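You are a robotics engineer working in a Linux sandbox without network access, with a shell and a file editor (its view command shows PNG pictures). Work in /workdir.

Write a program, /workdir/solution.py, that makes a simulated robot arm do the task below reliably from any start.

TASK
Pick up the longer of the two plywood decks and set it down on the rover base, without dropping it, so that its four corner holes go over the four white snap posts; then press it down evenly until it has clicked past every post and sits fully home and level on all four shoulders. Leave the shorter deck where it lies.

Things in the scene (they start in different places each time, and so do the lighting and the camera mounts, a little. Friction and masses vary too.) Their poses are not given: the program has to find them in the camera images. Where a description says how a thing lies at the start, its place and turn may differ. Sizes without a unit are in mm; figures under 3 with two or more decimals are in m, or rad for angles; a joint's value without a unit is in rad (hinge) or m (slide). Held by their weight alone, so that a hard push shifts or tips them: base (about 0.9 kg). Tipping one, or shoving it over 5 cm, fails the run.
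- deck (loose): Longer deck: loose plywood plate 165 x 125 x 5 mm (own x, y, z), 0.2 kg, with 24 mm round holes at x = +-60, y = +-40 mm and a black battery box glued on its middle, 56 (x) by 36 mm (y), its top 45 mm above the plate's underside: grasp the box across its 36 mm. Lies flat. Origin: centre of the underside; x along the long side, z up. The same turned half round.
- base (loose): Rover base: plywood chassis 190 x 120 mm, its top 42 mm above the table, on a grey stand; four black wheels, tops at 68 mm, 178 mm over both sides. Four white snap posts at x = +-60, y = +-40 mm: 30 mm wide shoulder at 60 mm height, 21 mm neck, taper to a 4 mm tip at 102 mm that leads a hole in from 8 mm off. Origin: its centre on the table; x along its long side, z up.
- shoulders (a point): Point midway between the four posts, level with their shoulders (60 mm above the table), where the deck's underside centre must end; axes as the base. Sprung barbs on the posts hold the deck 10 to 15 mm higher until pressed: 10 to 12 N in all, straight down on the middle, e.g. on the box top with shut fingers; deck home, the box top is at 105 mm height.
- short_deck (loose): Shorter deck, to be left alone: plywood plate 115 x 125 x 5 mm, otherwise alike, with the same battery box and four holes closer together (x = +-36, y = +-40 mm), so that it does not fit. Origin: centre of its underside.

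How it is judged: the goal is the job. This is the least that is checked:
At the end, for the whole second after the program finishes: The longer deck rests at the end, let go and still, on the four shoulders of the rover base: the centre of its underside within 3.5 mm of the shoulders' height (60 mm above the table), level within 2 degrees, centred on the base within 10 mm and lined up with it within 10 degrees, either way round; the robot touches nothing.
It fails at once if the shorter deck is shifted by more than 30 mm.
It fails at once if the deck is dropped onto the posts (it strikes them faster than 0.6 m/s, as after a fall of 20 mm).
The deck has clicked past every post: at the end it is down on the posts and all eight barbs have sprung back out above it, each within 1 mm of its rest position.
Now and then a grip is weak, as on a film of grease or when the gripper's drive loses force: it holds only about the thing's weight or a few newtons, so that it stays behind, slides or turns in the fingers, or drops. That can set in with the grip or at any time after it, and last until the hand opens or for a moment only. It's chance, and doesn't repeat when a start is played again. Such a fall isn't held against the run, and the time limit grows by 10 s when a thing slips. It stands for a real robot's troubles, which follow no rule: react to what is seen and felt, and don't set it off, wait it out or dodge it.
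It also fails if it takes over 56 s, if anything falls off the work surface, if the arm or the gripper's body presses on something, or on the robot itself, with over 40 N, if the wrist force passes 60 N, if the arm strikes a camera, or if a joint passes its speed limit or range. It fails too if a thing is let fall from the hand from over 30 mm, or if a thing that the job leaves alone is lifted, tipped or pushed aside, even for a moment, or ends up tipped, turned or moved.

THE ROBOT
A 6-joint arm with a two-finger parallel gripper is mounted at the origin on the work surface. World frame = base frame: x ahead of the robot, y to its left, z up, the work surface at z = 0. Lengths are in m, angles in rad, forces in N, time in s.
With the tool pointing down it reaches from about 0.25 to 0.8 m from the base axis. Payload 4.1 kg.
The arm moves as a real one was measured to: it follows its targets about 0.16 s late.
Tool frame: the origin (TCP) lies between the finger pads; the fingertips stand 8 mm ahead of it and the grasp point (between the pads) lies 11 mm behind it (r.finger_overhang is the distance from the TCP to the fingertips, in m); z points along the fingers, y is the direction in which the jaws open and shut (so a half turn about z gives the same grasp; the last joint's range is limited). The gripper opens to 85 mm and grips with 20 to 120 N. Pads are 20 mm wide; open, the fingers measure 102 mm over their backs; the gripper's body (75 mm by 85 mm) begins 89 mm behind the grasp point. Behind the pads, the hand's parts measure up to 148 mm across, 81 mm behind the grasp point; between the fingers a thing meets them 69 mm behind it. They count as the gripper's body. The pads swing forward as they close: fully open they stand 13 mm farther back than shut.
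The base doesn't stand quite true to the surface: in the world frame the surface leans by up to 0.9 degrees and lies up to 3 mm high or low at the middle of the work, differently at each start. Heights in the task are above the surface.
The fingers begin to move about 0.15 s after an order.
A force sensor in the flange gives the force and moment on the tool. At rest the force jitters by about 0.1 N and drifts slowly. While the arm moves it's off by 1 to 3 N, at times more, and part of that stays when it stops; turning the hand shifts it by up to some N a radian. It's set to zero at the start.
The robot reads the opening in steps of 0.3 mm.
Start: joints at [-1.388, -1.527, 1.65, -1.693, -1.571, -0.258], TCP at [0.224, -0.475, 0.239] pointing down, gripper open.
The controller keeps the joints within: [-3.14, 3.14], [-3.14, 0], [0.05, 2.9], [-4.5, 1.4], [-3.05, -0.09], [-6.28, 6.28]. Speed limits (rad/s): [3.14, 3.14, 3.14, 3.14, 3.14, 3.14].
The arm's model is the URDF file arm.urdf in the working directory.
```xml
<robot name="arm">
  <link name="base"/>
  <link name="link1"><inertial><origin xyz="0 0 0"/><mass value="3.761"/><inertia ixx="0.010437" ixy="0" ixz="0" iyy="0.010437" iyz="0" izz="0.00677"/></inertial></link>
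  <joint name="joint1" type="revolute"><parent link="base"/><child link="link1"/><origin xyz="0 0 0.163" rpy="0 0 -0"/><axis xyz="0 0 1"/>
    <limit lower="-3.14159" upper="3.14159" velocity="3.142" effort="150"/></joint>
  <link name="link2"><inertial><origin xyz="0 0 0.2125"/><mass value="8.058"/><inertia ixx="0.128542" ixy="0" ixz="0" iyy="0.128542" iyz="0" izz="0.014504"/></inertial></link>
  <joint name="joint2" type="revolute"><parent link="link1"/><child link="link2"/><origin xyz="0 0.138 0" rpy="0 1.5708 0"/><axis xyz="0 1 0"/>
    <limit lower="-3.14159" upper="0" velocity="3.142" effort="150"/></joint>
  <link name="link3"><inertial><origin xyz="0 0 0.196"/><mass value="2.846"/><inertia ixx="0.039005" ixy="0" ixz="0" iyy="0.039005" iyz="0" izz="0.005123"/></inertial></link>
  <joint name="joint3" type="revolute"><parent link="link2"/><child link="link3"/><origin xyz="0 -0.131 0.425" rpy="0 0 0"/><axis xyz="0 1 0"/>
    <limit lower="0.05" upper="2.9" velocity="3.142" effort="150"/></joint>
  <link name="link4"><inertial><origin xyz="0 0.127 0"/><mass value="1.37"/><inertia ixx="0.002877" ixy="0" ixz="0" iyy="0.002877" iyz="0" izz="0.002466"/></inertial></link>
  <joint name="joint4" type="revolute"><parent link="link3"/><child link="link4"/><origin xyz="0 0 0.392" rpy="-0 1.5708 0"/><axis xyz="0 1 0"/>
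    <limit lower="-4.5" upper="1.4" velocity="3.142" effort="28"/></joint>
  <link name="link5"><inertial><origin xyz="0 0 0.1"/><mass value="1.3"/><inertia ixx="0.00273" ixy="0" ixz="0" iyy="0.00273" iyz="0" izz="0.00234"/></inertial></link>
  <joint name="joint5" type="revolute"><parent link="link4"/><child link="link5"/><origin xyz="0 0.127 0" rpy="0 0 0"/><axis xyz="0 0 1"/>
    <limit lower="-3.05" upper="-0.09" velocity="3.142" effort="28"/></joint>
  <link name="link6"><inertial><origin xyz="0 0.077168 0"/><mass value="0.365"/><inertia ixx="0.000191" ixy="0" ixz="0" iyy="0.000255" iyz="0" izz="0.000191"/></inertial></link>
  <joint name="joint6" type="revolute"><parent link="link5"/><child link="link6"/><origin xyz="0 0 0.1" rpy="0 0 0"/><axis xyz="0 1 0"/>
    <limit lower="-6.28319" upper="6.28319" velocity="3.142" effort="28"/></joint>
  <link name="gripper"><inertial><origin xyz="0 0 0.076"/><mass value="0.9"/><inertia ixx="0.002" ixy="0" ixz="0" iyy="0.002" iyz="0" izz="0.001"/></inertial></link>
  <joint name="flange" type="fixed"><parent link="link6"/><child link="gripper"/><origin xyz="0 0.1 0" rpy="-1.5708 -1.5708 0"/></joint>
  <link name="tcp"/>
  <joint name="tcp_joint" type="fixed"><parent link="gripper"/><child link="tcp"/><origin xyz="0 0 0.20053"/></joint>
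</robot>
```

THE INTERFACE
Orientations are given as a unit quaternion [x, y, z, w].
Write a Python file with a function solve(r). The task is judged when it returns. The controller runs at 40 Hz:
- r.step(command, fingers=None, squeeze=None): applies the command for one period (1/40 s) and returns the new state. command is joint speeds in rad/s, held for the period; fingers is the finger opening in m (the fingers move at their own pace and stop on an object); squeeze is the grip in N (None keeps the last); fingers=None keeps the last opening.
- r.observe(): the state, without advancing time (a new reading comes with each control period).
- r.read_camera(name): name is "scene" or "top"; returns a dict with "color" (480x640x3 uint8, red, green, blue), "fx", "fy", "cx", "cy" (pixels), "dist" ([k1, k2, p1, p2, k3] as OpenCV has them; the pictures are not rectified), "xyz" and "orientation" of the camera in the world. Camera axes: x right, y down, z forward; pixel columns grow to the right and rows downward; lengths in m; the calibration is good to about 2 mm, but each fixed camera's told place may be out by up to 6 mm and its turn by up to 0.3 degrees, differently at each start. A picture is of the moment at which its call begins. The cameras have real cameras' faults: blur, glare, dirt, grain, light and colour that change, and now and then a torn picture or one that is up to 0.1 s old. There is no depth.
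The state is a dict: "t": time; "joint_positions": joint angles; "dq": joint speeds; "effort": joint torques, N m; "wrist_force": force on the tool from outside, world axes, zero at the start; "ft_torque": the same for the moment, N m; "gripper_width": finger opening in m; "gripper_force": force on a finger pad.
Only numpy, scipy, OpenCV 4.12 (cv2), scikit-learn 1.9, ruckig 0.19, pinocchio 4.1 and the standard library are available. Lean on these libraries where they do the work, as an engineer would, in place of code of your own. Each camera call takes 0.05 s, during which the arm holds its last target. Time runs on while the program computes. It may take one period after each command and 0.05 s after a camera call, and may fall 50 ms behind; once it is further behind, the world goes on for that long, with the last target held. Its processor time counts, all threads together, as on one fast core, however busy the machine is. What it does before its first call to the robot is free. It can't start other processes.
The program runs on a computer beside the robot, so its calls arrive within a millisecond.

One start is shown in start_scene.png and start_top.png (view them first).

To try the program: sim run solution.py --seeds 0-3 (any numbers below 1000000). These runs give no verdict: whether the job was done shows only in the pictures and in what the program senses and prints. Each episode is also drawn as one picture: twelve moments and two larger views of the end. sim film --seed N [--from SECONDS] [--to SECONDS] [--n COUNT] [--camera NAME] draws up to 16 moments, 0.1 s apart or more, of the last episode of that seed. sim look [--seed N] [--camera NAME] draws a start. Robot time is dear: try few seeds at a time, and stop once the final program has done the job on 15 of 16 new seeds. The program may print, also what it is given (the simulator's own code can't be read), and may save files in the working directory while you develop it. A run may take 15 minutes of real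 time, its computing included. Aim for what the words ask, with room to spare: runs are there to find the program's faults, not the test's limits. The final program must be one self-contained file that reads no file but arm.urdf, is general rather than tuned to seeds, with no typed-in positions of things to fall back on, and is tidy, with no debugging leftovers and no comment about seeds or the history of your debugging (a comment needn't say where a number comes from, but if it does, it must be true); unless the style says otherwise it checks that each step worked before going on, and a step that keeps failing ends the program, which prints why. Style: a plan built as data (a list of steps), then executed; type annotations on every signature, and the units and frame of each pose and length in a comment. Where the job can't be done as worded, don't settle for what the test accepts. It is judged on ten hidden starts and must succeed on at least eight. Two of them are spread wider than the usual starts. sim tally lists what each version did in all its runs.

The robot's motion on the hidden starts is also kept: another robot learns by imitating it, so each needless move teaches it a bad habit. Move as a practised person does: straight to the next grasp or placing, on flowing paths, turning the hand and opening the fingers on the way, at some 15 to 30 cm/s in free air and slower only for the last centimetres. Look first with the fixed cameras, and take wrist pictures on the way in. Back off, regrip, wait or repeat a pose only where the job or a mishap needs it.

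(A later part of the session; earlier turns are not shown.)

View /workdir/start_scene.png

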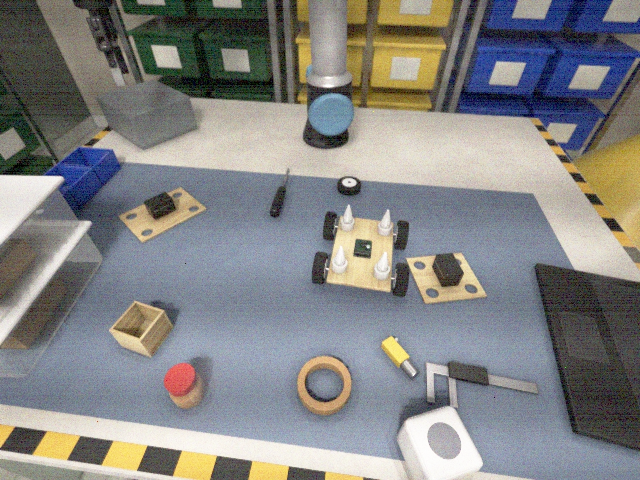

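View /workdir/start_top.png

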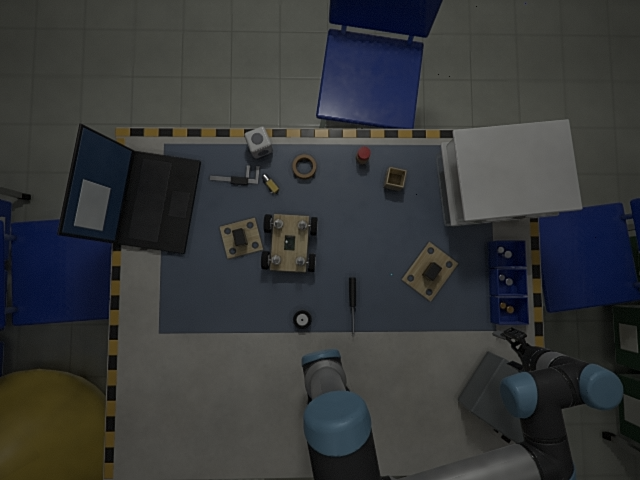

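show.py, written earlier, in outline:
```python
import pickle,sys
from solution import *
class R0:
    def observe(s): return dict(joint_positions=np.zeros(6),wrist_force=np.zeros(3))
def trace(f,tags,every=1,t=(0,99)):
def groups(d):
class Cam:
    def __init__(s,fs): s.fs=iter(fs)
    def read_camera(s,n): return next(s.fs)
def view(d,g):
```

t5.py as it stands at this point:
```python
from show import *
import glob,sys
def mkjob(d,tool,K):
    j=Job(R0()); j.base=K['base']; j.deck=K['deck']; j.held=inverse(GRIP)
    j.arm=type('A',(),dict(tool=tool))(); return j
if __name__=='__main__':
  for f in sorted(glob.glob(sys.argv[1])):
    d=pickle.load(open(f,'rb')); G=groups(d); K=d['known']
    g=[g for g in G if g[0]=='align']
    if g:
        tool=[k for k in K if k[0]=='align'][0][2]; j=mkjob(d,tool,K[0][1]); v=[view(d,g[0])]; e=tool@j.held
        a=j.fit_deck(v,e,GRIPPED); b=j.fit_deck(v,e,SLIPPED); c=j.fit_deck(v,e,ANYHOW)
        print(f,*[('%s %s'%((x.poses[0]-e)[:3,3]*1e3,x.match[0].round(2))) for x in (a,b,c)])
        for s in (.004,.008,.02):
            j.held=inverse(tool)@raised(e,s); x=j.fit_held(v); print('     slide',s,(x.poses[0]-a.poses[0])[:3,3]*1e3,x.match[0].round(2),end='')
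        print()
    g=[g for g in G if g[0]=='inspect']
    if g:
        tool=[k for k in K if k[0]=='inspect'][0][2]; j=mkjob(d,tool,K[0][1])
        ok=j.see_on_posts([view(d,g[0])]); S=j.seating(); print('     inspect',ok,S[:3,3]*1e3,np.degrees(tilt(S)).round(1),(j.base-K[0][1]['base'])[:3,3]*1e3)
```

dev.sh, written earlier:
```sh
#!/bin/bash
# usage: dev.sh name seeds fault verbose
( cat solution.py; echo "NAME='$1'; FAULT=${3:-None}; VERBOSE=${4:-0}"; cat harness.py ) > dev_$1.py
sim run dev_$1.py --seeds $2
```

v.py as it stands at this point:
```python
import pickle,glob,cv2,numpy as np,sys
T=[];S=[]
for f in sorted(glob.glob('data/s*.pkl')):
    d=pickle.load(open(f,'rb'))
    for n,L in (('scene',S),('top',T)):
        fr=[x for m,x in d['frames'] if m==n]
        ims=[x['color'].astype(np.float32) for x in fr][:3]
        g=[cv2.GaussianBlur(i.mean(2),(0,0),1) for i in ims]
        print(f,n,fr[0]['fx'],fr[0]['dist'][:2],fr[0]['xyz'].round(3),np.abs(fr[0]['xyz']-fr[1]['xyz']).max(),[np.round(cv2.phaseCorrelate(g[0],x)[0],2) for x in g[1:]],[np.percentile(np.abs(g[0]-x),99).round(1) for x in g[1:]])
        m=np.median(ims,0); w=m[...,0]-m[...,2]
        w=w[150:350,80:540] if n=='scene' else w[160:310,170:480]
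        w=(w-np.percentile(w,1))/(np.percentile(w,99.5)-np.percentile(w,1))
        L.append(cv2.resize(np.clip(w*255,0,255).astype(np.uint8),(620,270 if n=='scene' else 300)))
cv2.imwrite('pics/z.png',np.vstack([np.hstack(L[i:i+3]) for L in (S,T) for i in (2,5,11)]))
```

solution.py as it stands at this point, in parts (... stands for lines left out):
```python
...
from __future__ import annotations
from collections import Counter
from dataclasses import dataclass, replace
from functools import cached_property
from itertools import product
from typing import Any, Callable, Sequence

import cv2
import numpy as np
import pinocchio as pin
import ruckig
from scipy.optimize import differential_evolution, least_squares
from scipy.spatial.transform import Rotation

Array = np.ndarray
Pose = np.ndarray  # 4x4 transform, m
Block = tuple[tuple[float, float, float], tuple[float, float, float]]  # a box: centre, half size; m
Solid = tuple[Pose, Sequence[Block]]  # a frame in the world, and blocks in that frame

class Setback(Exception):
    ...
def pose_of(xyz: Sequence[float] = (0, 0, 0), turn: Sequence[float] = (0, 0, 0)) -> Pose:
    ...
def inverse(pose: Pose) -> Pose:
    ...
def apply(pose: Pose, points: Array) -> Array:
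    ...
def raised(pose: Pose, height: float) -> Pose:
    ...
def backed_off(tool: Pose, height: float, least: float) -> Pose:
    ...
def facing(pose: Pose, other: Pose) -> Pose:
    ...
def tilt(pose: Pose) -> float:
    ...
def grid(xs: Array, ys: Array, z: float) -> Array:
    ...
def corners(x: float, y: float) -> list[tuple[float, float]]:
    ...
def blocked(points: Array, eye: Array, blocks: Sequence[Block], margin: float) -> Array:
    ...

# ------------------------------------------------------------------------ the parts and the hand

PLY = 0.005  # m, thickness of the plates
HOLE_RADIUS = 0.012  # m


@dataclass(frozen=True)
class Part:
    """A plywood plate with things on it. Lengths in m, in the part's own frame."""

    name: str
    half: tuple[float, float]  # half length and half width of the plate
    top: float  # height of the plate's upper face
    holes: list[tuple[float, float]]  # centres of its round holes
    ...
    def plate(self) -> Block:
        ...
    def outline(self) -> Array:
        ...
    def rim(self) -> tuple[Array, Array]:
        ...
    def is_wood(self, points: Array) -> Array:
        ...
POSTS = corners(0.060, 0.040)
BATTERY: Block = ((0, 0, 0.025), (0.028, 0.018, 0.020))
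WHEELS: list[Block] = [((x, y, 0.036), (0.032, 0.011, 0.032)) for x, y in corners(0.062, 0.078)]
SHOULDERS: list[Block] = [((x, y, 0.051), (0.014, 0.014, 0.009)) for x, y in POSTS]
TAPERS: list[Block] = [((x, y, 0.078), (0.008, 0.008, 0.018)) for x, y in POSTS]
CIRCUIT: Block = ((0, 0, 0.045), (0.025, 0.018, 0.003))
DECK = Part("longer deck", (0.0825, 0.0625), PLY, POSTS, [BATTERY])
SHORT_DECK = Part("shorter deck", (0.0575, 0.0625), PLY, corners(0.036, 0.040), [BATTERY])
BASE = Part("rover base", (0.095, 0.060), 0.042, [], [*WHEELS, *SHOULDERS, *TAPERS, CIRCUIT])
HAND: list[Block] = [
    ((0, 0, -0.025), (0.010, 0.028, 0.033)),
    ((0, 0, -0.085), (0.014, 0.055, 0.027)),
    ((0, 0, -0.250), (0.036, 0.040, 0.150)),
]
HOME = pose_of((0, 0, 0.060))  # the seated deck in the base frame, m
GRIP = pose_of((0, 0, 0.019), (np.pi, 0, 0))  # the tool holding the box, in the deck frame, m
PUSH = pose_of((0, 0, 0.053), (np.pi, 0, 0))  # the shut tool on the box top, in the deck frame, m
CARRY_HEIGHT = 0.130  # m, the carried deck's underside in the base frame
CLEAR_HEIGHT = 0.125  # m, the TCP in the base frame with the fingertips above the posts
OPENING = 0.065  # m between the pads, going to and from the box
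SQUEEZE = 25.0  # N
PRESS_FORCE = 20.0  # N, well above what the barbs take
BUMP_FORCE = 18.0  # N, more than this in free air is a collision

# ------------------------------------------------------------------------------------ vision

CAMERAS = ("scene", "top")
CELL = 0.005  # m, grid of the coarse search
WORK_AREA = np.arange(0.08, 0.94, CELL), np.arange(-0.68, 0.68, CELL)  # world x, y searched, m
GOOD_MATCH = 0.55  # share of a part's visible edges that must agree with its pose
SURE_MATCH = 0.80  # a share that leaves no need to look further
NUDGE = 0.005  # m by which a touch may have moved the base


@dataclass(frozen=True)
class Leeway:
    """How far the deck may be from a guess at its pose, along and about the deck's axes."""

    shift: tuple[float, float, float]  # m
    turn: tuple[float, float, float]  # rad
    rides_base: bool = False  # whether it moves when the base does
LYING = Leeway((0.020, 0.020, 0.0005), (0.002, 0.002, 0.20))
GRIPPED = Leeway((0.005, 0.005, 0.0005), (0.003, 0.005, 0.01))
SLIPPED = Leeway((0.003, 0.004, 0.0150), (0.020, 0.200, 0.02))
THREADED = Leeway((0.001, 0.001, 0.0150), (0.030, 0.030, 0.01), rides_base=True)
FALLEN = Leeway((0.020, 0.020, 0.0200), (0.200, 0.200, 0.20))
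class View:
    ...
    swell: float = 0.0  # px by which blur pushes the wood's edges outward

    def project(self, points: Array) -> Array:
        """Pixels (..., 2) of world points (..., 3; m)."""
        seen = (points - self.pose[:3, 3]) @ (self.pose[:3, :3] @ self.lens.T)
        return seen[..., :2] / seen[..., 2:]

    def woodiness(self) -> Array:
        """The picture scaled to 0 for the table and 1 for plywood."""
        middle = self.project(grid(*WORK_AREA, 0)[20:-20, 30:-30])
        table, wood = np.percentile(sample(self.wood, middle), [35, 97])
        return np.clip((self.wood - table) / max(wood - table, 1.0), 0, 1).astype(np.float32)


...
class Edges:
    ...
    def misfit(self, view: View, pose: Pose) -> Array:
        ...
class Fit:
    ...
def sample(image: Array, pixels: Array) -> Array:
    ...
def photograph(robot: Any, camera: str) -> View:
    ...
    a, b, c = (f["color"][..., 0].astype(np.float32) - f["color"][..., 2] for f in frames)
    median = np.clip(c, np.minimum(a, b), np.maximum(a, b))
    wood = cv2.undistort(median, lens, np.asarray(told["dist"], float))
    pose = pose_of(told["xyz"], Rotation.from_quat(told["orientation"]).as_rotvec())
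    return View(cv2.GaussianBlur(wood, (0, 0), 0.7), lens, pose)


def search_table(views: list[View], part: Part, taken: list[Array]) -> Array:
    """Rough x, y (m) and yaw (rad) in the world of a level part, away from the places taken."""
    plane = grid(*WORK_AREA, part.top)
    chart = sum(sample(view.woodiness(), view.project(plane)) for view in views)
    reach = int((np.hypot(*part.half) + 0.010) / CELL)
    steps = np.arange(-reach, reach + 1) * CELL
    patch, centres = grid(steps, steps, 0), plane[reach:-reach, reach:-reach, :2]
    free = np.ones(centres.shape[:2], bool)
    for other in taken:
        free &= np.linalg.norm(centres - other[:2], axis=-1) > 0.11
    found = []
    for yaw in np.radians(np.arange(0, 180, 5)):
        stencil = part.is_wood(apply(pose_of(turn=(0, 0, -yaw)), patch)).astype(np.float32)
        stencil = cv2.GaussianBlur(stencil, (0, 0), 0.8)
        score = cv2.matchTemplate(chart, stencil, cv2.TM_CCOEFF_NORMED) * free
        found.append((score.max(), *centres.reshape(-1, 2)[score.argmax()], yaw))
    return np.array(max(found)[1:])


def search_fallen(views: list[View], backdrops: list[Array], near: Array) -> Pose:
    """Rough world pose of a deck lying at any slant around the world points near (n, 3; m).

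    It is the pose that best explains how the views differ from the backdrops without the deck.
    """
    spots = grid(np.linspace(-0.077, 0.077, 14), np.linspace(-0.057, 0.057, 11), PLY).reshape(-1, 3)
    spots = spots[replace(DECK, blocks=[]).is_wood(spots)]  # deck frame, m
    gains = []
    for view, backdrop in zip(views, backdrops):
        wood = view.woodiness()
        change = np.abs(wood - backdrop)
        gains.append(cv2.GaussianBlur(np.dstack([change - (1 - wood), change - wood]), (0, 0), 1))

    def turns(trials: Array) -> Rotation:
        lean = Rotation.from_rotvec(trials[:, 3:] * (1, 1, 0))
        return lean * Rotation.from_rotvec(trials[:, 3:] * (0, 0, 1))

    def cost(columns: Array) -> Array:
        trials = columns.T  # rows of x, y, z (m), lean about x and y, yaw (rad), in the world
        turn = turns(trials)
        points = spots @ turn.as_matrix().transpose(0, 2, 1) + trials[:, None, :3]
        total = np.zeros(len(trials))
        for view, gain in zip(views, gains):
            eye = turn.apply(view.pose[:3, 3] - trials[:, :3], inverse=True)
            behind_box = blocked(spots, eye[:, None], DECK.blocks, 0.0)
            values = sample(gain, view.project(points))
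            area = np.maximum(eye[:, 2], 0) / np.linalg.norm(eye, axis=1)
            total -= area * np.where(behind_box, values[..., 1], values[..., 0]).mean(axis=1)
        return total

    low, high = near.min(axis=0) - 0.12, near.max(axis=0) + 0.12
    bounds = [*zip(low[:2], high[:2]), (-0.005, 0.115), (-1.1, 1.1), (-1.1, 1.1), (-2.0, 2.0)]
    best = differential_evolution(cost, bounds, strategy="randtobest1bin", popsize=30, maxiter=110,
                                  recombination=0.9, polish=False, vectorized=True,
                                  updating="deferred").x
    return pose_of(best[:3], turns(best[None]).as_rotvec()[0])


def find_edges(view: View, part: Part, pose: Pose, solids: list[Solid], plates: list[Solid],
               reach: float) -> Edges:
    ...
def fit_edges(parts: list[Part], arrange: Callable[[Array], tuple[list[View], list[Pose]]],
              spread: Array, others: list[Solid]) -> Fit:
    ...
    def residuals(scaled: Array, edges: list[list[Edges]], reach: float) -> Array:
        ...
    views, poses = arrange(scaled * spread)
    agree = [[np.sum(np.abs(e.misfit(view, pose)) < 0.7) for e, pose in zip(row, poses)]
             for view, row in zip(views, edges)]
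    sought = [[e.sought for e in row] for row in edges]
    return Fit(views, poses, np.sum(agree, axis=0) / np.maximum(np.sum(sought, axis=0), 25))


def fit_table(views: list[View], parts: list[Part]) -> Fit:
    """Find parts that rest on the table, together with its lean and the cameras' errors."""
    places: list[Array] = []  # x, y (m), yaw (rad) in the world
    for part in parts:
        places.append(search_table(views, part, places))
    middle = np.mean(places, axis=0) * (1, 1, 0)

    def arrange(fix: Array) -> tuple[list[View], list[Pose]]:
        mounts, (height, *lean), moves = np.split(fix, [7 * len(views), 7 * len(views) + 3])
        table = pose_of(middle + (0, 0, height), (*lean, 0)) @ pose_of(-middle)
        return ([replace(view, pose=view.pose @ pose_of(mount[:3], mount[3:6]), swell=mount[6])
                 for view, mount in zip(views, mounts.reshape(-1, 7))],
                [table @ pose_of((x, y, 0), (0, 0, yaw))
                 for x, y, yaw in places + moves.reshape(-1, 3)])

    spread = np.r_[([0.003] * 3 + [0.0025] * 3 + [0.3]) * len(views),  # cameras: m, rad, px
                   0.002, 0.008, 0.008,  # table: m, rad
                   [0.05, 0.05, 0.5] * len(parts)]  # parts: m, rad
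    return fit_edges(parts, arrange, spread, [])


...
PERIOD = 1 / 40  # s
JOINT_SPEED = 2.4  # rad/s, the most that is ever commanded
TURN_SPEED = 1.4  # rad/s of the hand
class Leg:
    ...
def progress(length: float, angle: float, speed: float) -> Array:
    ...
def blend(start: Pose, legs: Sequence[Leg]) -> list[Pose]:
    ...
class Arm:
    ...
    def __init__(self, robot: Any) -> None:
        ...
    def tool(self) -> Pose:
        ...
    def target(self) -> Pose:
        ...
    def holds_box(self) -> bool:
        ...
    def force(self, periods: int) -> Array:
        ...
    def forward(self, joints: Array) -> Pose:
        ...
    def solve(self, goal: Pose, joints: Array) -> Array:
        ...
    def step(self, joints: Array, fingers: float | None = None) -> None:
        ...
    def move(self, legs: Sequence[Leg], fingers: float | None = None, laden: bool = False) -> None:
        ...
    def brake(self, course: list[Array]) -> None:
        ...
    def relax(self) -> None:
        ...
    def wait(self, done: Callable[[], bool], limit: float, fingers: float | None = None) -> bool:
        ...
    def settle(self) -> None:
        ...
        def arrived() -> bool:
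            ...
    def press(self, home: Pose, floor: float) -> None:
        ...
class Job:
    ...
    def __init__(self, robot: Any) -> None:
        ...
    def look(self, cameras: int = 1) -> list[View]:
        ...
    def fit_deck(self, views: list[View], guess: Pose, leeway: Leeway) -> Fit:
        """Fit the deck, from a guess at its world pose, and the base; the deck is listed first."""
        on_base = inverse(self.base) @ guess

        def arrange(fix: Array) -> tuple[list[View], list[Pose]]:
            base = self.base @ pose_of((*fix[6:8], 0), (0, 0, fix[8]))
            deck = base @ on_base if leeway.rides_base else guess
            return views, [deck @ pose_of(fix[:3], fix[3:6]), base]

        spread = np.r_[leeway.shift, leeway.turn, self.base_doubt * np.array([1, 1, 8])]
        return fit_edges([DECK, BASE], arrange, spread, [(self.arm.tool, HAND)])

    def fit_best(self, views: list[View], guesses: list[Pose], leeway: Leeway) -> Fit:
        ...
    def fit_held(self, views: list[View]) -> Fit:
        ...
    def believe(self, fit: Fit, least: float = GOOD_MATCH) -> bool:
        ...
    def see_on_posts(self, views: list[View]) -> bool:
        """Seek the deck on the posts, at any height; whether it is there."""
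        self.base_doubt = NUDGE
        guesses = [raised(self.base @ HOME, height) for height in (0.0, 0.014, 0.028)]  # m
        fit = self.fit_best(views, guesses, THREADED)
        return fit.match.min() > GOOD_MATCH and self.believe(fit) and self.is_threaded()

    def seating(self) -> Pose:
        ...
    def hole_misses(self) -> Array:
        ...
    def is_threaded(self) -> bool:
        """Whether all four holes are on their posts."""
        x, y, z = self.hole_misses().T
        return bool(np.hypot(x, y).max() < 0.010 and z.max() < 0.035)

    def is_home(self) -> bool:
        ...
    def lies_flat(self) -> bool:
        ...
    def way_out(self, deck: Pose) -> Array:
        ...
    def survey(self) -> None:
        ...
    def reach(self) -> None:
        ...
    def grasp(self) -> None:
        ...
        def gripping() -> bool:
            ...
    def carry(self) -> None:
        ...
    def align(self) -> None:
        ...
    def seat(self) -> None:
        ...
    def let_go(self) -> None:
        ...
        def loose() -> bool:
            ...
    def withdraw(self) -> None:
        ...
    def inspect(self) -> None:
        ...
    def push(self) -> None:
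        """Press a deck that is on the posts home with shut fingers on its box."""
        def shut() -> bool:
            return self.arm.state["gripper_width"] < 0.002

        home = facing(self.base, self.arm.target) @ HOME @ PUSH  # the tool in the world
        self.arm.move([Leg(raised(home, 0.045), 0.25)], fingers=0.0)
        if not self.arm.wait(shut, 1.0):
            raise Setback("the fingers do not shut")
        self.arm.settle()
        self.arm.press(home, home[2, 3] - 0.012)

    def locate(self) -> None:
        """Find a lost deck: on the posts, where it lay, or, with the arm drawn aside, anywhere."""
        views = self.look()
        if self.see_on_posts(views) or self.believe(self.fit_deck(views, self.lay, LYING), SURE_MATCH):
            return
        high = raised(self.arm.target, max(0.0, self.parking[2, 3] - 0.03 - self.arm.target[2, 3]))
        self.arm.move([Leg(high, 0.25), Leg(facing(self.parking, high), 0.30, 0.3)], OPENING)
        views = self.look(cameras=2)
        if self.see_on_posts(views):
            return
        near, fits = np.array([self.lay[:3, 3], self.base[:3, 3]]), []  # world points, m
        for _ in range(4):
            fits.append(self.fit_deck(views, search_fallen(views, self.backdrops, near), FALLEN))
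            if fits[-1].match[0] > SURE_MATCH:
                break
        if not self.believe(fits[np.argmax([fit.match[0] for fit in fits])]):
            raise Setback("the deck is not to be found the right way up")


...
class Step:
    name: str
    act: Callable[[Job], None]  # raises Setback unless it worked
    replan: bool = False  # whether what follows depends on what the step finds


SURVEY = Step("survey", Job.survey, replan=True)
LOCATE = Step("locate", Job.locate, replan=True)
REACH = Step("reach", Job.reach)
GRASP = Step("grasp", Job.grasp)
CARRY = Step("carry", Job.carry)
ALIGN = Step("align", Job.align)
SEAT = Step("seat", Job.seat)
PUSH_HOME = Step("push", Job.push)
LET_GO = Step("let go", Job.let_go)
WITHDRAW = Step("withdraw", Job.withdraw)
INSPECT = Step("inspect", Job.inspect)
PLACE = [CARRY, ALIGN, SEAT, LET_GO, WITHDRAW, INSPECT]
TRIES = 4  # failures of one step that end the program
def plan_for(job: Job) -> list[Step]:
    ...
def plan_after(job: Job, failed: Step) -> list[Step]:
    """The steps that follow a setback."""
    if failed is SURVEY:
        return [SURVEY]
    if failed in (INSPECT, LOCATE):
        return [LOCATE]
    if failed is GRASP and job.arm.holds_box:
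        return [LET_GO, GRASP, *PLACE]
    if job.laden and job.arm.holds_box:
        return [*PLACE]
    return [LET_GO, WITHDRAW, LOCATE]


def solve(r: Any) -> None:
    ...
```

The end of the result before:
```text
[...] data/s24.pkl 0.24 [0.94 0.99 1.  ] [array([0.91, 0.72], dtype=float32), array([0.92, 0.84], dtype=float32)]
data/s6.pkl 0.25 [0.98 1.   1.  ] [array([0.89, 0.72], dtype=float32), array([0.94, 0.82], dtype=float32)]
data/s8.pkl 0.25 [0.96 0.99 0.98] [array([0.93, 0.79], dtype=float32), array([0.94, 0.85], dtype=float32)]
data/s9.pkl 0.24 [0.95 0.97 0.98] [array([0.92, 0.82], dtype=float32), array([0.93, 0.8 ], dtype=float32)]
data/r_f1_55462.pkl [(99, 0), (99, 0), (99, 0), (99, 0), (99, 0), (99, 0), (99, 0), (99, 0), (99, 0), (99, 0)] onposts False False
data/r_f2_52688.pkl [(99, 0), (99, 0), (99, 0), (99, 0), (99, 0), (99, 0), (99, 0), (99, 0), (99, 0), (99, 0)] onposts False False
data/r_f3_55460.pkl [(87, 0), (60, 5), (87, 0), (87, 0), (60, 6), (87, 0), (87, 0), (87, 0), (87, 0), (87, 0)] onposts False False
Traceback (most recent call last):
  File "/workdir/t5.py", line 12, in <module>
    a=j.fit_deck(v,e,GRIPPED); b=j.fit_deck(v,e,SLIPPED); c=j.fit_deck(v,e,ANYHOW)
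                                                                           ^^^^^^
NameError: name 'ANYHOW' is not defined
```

```bash
cd /workdir; python - <<'E'
s=open('solution.py').read()
def between(a,b,new):
    global s
    i=s.index(a); j=s.index(b,i)
    s=s[:i]+new+s[j:]
between("def search_table(","def search_fallen(",'''def likely_places(views: list[View], part: Part) -> list[Array]:
    """The three best places for a level part, each as score, x, y (m), yaw (rad) in the world."""
    plane = grid(*WORK_AREA, part.top)
    chart = sum(sample(view.woodiness(), view.project(plane)) for view in views)
    reach = int((np.hypot(*part.half) + 0.010) / CELL)  # cells
    steps = np.arange(-reach, reach + 1) * CELL
    patch, centres = grid(steps, steps, 0), plane[reach:-reach, reach:-reach, :2].reshape(-1, 2)
    yaws, scores = np.radians(np.arange(0, 180, 5)), []
    for yaw in yaws:
        stencil = part.is_wood(apply(pose_of(turn=(0, 0, -yaw)), patch)).astype(np.float32)
        stencil = cv2.GaussianBlur(stencil, (0, 0), 0.8)
        scores.append(cv2.matchTemplate(chart, stencil, cv2.TM_CCOEFF_NORMED).ravel())
    best, best_yaw, places = np.max(scores, axis=0), yaws[np.argmax(scores, axis=0)], []
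    for _ in range(3):
        peak = best.argmax()
        places.append(np.r_[best[peak], centres[peak], best_yaw[peak]])
        best[np.linalg.norm(centres - centres[peak], axis=1) < APART] = -1
    return places


def search_table(views: list[View], parts: list[Part]) -> Array:
    """Rough x, y (m) and yaw (rad) in the world of each part, no two in the same place."""
    choices = np.array(list(product(*(likely_places(views, part) for part in parts))))
    totals = [choice[:, 0].sum() - np.sum(pdist(choice[:, 1:3]) < APART) for choice in choices]
    return choices[np.argmax(totals), :, 1:]


''')
between("    places: list[Array] = []","    middle = np.mean","    places = search_table(views, parts)\n")
s=s.replace("from scipy.spatial.transform","from scipy.spatial.distance import pdist\nfrom scipy.spatial.transform")
s=s.replace("GOOD_MATCH = 0.55","APART = 0.11  # m, the least distance between the middles of two parts\nGOOD_MATCH = 0.55")
open('solution.py','w').write(s)
E
sed -i 's/ANYHOW/FALLEN/' t5.py
python - <<'E'
from show import *
import glob,time
for f in sorted(glob.glob('data/s*.pkl')):
    d=pickle.load(open(f,'rb')); vs=[photograph(Cam([x for m,x in d['frames'] if m==n]),n) for n in CAMERAS]
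    fit=fit_table(vs,[BASE,DECK,SHORT_DECK]); print(fit.match,end=' ')
E
echo; ./dev.sh f4 14 "('seat',0.2,0.3)" 1;  ./dev.sh f5 9 "('seat',0.0,0.12)" 1; ./dev.sh f6 16 "('carry',1.3,0.3)" 1
```

```text
[0.92 1.   0.99] [0.9  0.99 0.99] [0.92 1.   1.  ] [0.91 1.   0.99] [0.93 1.   1.  ] [0.98 0.99 0.98] [0.92 1.   0.99] [0.99 0.99 1.  ] [0.94 1.   1.  ] [0.96 0.99 1.  ] [0.94 0.99 1.  ] [0.98 1.   1.  ] [0.96 0.99 0.98] [0.95 0.97 0.98] 
seed 14: ran (10.55 s, 0.33 s of it while the program computed)
  peaks (forces smoothed over 0.04 s; joint_speed as a share of its limit): {'wrist_N': 29.63, 'joint_speed': 0.18}
  printed:
    survey    0.00 +0.57 F[0 0 0] base [471.2 -13.9  -1.2] deck [ 514.3 -319.5   -0.6] out [0. 0. 0.]
    reach     0.57 +2.22 F[2.  1.7 1.6]
    grasp     2.80 +0.38 F[0.9 1.3 1.8]
    carry     3.17 +2.23 F[2.1 1.6 6.1]
    align     5.40 +0.32 F[0.6 0.6 0.7] seating [-0.1  3.4 70.1] [0.  0.1 0.2] match [(92, 86)]
    INJECT 5.92
    seat      5.72 +2.28 F[ 9.7  4.6 32.2] seating [0.1 0.  1.1] [0.2 0.3 0.2] Fend [-3.6  1.8 19.7] LOWGRIP 0.0
    let go    8.00 +0.22 F[ 3.1  1.5 18.3]
    withdraw  8.22 +0.65 F[0.6 0.4 1.6]
    inspect   8.88 +0.32 F[0.4 0.6 0.5] seating [0.1 0.1 1. ] [0.2 0.2 0.2] match [(100, 96)]
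    The deck is home on all four shoulders.
    data/r_f4_55166.pkl
seed 14 drawn, picture: /workdir/pics/film_24_14.png
1 run
seed 9: ran (14.49 s, 0.27 s of it while the program computed)
  peaks (forces smoothed over 0.04 s; joint_speed as a share of its limit): {'wrist_N': 31.22, 'joint_speed': 0.29}
  printed:
    survey    0.00 +0.57 F[0 0 0] base [501.1 -84.8  -0.9] deck [421.5 256.9   1.1] out [0. 0. 0.]
    reach     0.57 +3.60 F[1.5 3.7 2. ]
    grasp     4.17 +0.38 F[0.6 5.5 4.4]
    carry     4.54 +2.38 F[1.3 2.  7.9]
    align     6.92 +0.35 F[1.3 0.9 0.5] seating [ 3.5  1.7 69.7] [-0.  -0.2 -0.1] match [(95, 100)]
    INJECT 7.29
    seat      7.27 +0.47 F[0.5 0.5 2.7] seating [ 3.5  1.7 69.7] [-0.  -0.2 -0.1] Fend [0.5 0.1 1.9] LOWGRIP 0.0
    7.7 s, seat: the deck slipped out of the fingers
    let go    7.74 +0.45 F[0.5 0.5 0.3]
    withdraw  8.19 +0.65 F[0.8 0.9 1.3]
    locate    8.84 +0.30 F[0.5 0.5 0.8] seating [ 0.   0.5 15.5] [-0.7  0.4 -0.1] match [(96, 100)]
    push      9.14 +3.07 F[ 8.9  3.  31.6] Fend [-7.6  2.7 30.2]
    withdraw 12.22 +0.65 F[ 9.7  3.3 30.8]
    inspect  12.87 +0.33 F[0.6 0.3 0.6] seating [0.  0.2 1. ] [-0.2  0.2 -0. ] match [(100, 92)]
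    The deck is home on all four shoulders.
    data/r_f5_53592.pkl
seed 9 drawn, picture: /workdir/pics/film_25_9.png
1 run
seed 16: ran (21.24 s, 0.79 s of it while the program computed)
  peaks (forces smoothed over 0.04 s; joint_speed as a share of its limit): {'wrist_N': 25.25, 'joint_speed': 0.57}
  printed:
    survey    0.00 +0.58 F[0 0 0] base [591.2  29.4  -1.7] deck [ 539.8 -192.    -0.8] out [0. 0. 0.]
    reach     0.58 +2.52 F[3.3 2.3 1.9]
    grasp     3.11 +0.38 F[5.2 1.8 3.2]
    INJECT 4.81
    carry     3.48 +2.08 F[4.  5.9 4.8] LOWGRIP 0.0
    5.6 s, carry: the deck slipped out of the fingers
    let go    5.56 +0.45 F[1.  1.  0.7]
    withdraw  6.01 +0.65 F[0.9 1.  0.7]
    locate    6.66 +4.16 F[3.1 3.3 1.3] seating [ 41.4 232.4 -59.7] [0.4 0.1 9.8] match [(9, 100), (15, 98), (54, 96), (0, 100), (9, 100), (100, 91)]
    reach    10.82 +2.47 F[4.4 3.8 1.3]
    grasp    13.29 +0.38 F[1.3 1.4 1.7]
    carry    13.67 +2.00 F[2.4 2.7 5.6]
    align    15.67 +0.32 F[0.9 0.7 1.4] seating [-2.7 -0.2 69.8] [ 0.   0.  -0.4] match [(97, 88)]
    seat     15.99 +2.65 F[ 6.4  2.4 28.1] seating [-1.   0.1  2.8] [0.  0.2 0. ] Fend [-4.8  1.3 26. ]
    let go   18.64 +0.20 F[ 4.7  2.  23.6]
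    withdraw 18.84 +0.78 F[1.3 1.  1.7]
    inspect  19.62 +0.32 F[0.6 1.2 0.7] seating [-0.4  1.   0.9] [ 0.9 -0.3 -0. ] match [(96, 96)]
    The deck is home on all four shoulders.
    data/r_f6_54293.pkl
seed 16 drawn, picture: /workdir/pics/film_26_16.png
1 run
```

```bash
cd /workdir; python - <<'E'
s=open('solution.py').read()
def rep(a,b):
    global s
    assert s.count(a)==1,a
    s=s.replace(a,b)
def between(a,b,new):
    global s
    i=s.index(a); j=s.index(b,i)
    s=s[:i]+new+s[j:]
rep('''        """Seek the deck on the posts, at any height; whether it is there."""''','''        """Seek the deck on the posts; whether it is there. The bare chassis looks a little like it."""''')
rep("return fit.match.min() > GOOD_MATCH and self.believe(fit) and self.is_threaded()","return fit.match[1] > GOOD_MATCH and self.believe(fit, 0.72) and self.is_threaded()")
rep("for height in (0.0, 0.014, 0.028)]","for height in (0.0, 0.014)]")
rep("z.max() < 0.035","z.max() < 0.025")
rep("Leg(raised(home, 0.045), 0.25)","Leg(raised(home, max(self.seating()[2, 3], 0.0) + 0.020), 0.20)")
between("    def locate(self)","        high = raised(",'''    def glance(self) -> None:
        """Look for a lost deck from where the hand is: on the posts, or where it lay."""
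        views = self.look()
        if not (self.see_on_posts(views)
                or self.believe(self.fit_deck(views, self.lay, LYING), SURE_MATCH)):
            raise Setback("the deck is neither on the posts nor where it lay")

    def search(self) -> None:
        """Draw the arm aside and find the deck with both cameras, however it has fallen."""
''')
rep('LOCATE = Step("locate", Job.locate, replan=True)','GLANCE = Step("glance", Job.glance, replan=True)\nSEARCH = Step("search", Job.search, replan=True)')
rep('''(INSPECT, LOCATE):
        return [LOCATE]''','''(INSPECT, GLANCE, SEARCH):
        return [SEARCH]''')
rep("WITHDRAW, LOCATE]","WITHDRAW, GLANCE]")
open('solution.py','w').write(s)
E
sed -i "s/'locate'/'glance','search'/g" harness.py
cat > t7.py <<'E'
from show import *
from t5 import mkjob
import glob
for f in sorted(glob.glob('data/s*.pkl')):
    d=pickle.load(open(f,'rb')); vs=[photograph(Cam([x for m,x in d['frames'] if m==n]),n) for n in CAMERAS]
    fit=fit_table(vs,[BASE,DECK,SHORT_DECK]); out=[]
    for n in (1,2):
        j=mkjob(d,fit.poses[0]@pose_of((0,0,.19 if n==1 else 5),(np.pi,0,0)),dict(base=fit.poses[0],deck=fit.poses[1])); j.base_doubt=NUDGE
        x=j.fit_best(fit.views[:n],[raised(j.base@HOME,h) for h in (0,.014)],THREADED); out+=[x.match,round((x.poses[0]-j.base@HOME)[2,3]*1e3),j.see_on_posts(fit.views[:n])]
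    print(f,out)
E
python t7.py; python t5.py 'data/r_*' | grep inspect
```

```text
data/s0.pkl [array([0.46, 0.8 ]), 4, False, array([0.28, 0.93]), -12, False]
data/s1.pkl [array([0.17, 0.84]), -8, False, array([0.35, 0.88]), 2, False]
data/s13.pkl [array([0.12, 0.88]), 5, False, array([0.28, 0.92]), 6, False]
data/s14.pkl [array([0. , 0.8]), -5, False, array([0.48, 0.95]), -37, False]
data/s16.pkl [array([0.26, 1.  ]), 8, False, array([0.81, 0.97]), -3, True]
data/s18.pkl [array([0.3 , 0.84]), 3, False, array([0.32, 0.97]), 16, False]
data/s2.pkl [array([0.29, 1.  ]), 21, False, array([1.  , 0.97]), 11, True]
data/s20.pkl [array([0.19, 0.96]), 1, False, array([0.18, 1.  ]), 1, False]
data/s21.pkl [array([0.05, 0.8 ]), -3, False, array([0.38, 0.93]), 8, False]
data/s23.pkl [array([0.32, 0.84]), -2, False, array([0.57, 0.95]), -7, False]
data/s24.pkl [array([0.33, 0.96]), 1, False, array([0.26, 1.  ]), 9, False]
data/s6.pkl [array([0.32, 0.8 ]), -4, False, array([0.29, 0.93]), 8, False]
data/s8.pkl [array([0.08, 0.93]), 26, False, array([0.33, 0.93]), -12, False]
data/s9.pkl [array([0.04, 0.8 ]), 5, False, array([0.14, 0.95]), 0, False]
     inspect True [0.14 0.17 1.71] 0.9 [ 1.71 -0.37 -0.01]
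     inspect True [-0.19  0.42  0.09] 0.6 [-0.63 -0.68 -0.01]
     inspect True [-0.4   1.12  1.47] 0.7 [-4.02 -0.1  -0.04]
     inspect True [-0.32  0.47  1.2 ] 1.1 [-0.27 -0.01  0.  ]
     inspect True [-0.17  0.42  1.78] 0.5 [ 1.9  -0.98 -0.01]
     inspect True [ 1.18 -0.31  3.86] 0.5 [ 2.36  0.47 -0.01]
     inspect True [-0.3   0.47  0.63] 0.8 [-0.53 -0.87  0.  ]
     inspect True [0.11 0.12 0.92] 0.3 [1.6  0.67 0.01]
     inspect True [0.   0.23 0.94] 0.3 [ 0.22  0.18 -0.  ]
     inspect True [-0.37  0.94  0.87] 0.9 [-0.69  1.37 -0.  ]
```

```bash
cd /workdir; python - <<'E'
s=open('solution.py').read()
def rep(a,b):
    global s
    assert s.count(a)==1,a
    s=s.replace(a,b)
rep(" The bare chassis looks a little like it.","")
rep("self.believe(fit, 0.72)","self.believe(fit)")
rep('''        return fit_edges([DECK, BASE], arrange, spread, [(self.arm.tool, HAND)])
''','''        fit = fit_edges([DECK, BASE], arrange, spread, [(self.arm.tool, HAND)])
        if tilt(fit.poses[0]) < 0.3 and not shows_box(views[0], fit.poses[0]):
            fit.match[0] = 0.0
        return fit
''')
rep('''def fit_table(''','''def shows_box(view: View, deck: Pose) -> bool:
    """Whether a deck at a world pose has its battery box, which tells it from the bare chassis."""
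    across = np.linspace(-1, 1, 7)
    box, plate = (sample(view.wood, view.project(apply(deck, spots))) for spots in (
        grid(0.015 * across, 0.010 * across, 0.030), grid(0.070 * across, 0.055 * across, PLY)))
    table, wood = view.levels()
    return bool(np.percentile(plate, 70) - np.median(box) > 0.25 * (wood - table))


def fit_table(''')
i=s.index("    def woodiness("); j=s.index("@dataclass(frozen=True)\nclass Edges")
s=s[:i]+'''    def levels(self) -> Array:
        """The picture's usual values for the table and for plywood."""
        middle = self.project(grid(*WORK_AREA, 0)[20:-20, 30:-30])
        return np.percentile(sample(self.wood, middle), [35, 97])

    def woodiness(self) -> Array:
        """The picture scaled to 0 for the table and 1 for plywood."""
        table, wood = self.levels()
        return np.clip((self.wood - table) / max(wood - table, 1.0), 0, 1).astype(np.float32)


'''+s[j:]
open('solution.py','w').write(s)
E
cat > spybox.py <<'E'
import solution as S, numpy as np
o=S.shows_box; vals=[]
def sb(view,deck):
    a=np.linspace(-1,1,7)
    box,plate=(S.sample(view.wood,view.project(S.apply(deck,p))) for p in (S.grid(.015*a,.01*a,.03),S.grid(.07*a,.055*a,S.PLY)))
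    t,w=view.levels(); vals.append(round(float((np.percentile(plate,70)-np.median(box))/(w-t)),2)); return o(view,deck)
S.shows_box=sb
import atexit; atexit.register(lambda:print(sorted(set(vals))))
E
python -c "import spybox; exec(open('t7.py').read())" | cut -c1-400; python -c "
import spybox,sys; sys.argv=['','data/r_*']; exec(open('t5.py').read())" | grep -v slide
```

```text
data/s0.pkl [array([0.  , 0.93]), 0, False, array([0.  , 0.93]), -12, False]
data/s1.pkl [array([0.17, 0.84]), -8, False, array([0. , 0.9]), -12, False]
data/s13.pkl [array([0., 1.]), 0, False, array([0., 1.]), 0, False]
data/s14.pkl [array([0. , 0.8]), -5, False, array([0.48, 0.95]), -37, False]
data/s16.pkl [array([0.  , 0.96]), 4, False, array([0.  , 0.97]), -3, False]
data/s18.pkl [array([0.  , 0.89]), 0, False, array([0., 1.]), 3, False]
data/s2.pkl [array([0.  , 0.96]), 1, False, array([0.  , 0.95]), 7, False]
data/s20.pkl [array([0.  , 0.96]), 1, False, array([0., 1.]), 1, False]
data/s21.pkl [array([0. , 0.8]), -3, False, array([0.1, 1. ]), 23, False]
data/s23.pkl [array([0.  , 0.84]), -2, False, array([0.  , 0.95]), -7, False]
data/s24.pkl [array([0.  , 0.96]), 2, False, array([0., 1.]), 9, False]
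data/s6.pkl [array([0. , 0.8]), -3, False, array([0.  , 0.91]), 5, False]
data/s8.pkl [array([0.  , 0.64]), 0, False, array([0.  , 0.93]), -12, False]
data/s9.pkl [array([0. , 0.8]), 5, False, array([0.  , 0.95]), 0, False]
[-0.21, -0.16, -0.12, -0.11, -0.1, -0.09, -0.08, -0.07, -0.06, -0.05, -0.04, -0.03, -0.02, -0.01, -0.0, 0.01, 0.02, 0.03, 0.06, 0.07, 0.16, 0.21, 0.24, 0.25, 0.26, 0.76]
data/r_a_52465.pkl [-2.43  3.38  0.02] 0.98 [-2.21  3.27  0.16] 0.94 [-5.95  3.74 -2.66] 0.95
     inspect True [0.14 0.17 1.71] 0.9 [ 1.71 -0.37 -0.01]
data/r_a_55636.pkl [1.79 1.02 0.1 ] 0.99 [2.06 1.19 0.37] 0.99 [3.19 1.43 1.34] 0.96
     inspect True [-0.19  0.42  0.09] 0.6 [-0.63 -0.68 -0.01]
data/r_a_56159.pkl [ 1.5  -0.89  0.12] 0.97 [ 2.13 -0.87  0.88] 0.97 [ 3.64 -0.9   2.29] 0.97
     inspect True [-0.4   1.12  1.47] 0.7 [-4.02 -0.1  -0.04]
data/r_f0_55433.pkl [-1.27  0.08 -0.13] 0.96 [-2.1  -0.16 -1.06] 0.96 [-4.94 -0.97 -3.76] 0.98
     inspect True [-0.32  0.47  1.2 ] 1.1 [-0.27 -0.01  0.  ]
data/r_f1_55462.pkl [1.29 0.29 0.22] 0.95 [3.35 0.35 2.15] 0.97 [6.26 0.24 4.34] 0.97
     inspect True [-0.17  0.42  1.78] 0.5 [ 1.9  -0.98 -0.01]
data/r_f2_52688.pkl [ 0.79 -1.89  0.38] 0.8 [ 5.11 -1.24  4.55] 0.97 [ 6.71 -0.98  5.82] 0.96
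     inspect True [ 1.18 -0.31  3.86] 0.5 [ 2.36  0.47 -0.01]
data/r_f3_55460.pkl [ 5.5  -2.24 -0.06] 0.43 [ 1.24 -4.13 -4.28] 0.42 [ 4.7  -3.57 -2.11] 0.44
     inspect True [-0.3   0.47  0.63] 0.8 [-0.53 -0.87  0.  ]
data/r_f4_55166.pkl [-0.93  3.71  0.2 ] 0.93 [1.92 4.02 2.51] 0.94 [4.65 4.43 4.55] 0.96
     inspect True [0.11 0.12 0.92] 0.3 [1.6  0.67 0.01]
data/r_f5_53592.pkl [ 3.29  1.97 -0.09] 0.95 [ 2.42  1.67 -0.94] 0.95 [4.19 2.32 0.38] 0.94
     inspect True [0.   0.23 0.94] 0.3 [ 0.22  0.18 -0.  ]
data/r_f6_54293.pkl [ 3.71  0.26 -0.04] 0.97 [ 2.13  0.05 -1.54] 0.99 [ 2.89  0.21 -0.86] 0.97
     inspect True [-0.37  0.94  0.87] 0.9 [-0.69  1.37 -0.  ]
[0.33, 0.36, 0.42, 0.44, 0.45, 0.46, 0.47, 0.48, 0.49, 0.5, 0.52, 0.53, 0.55, 0.59, 0.6, 0.64, 0.66, 0.67, 0.68, 0.69, 0.7, 0.71, 0.73, 0.74, 0.75, 0.76, 0.78, 0.83, 0.85, 0.87, 0.88, 0.89, 0.9, 0.94, 0.97]
```

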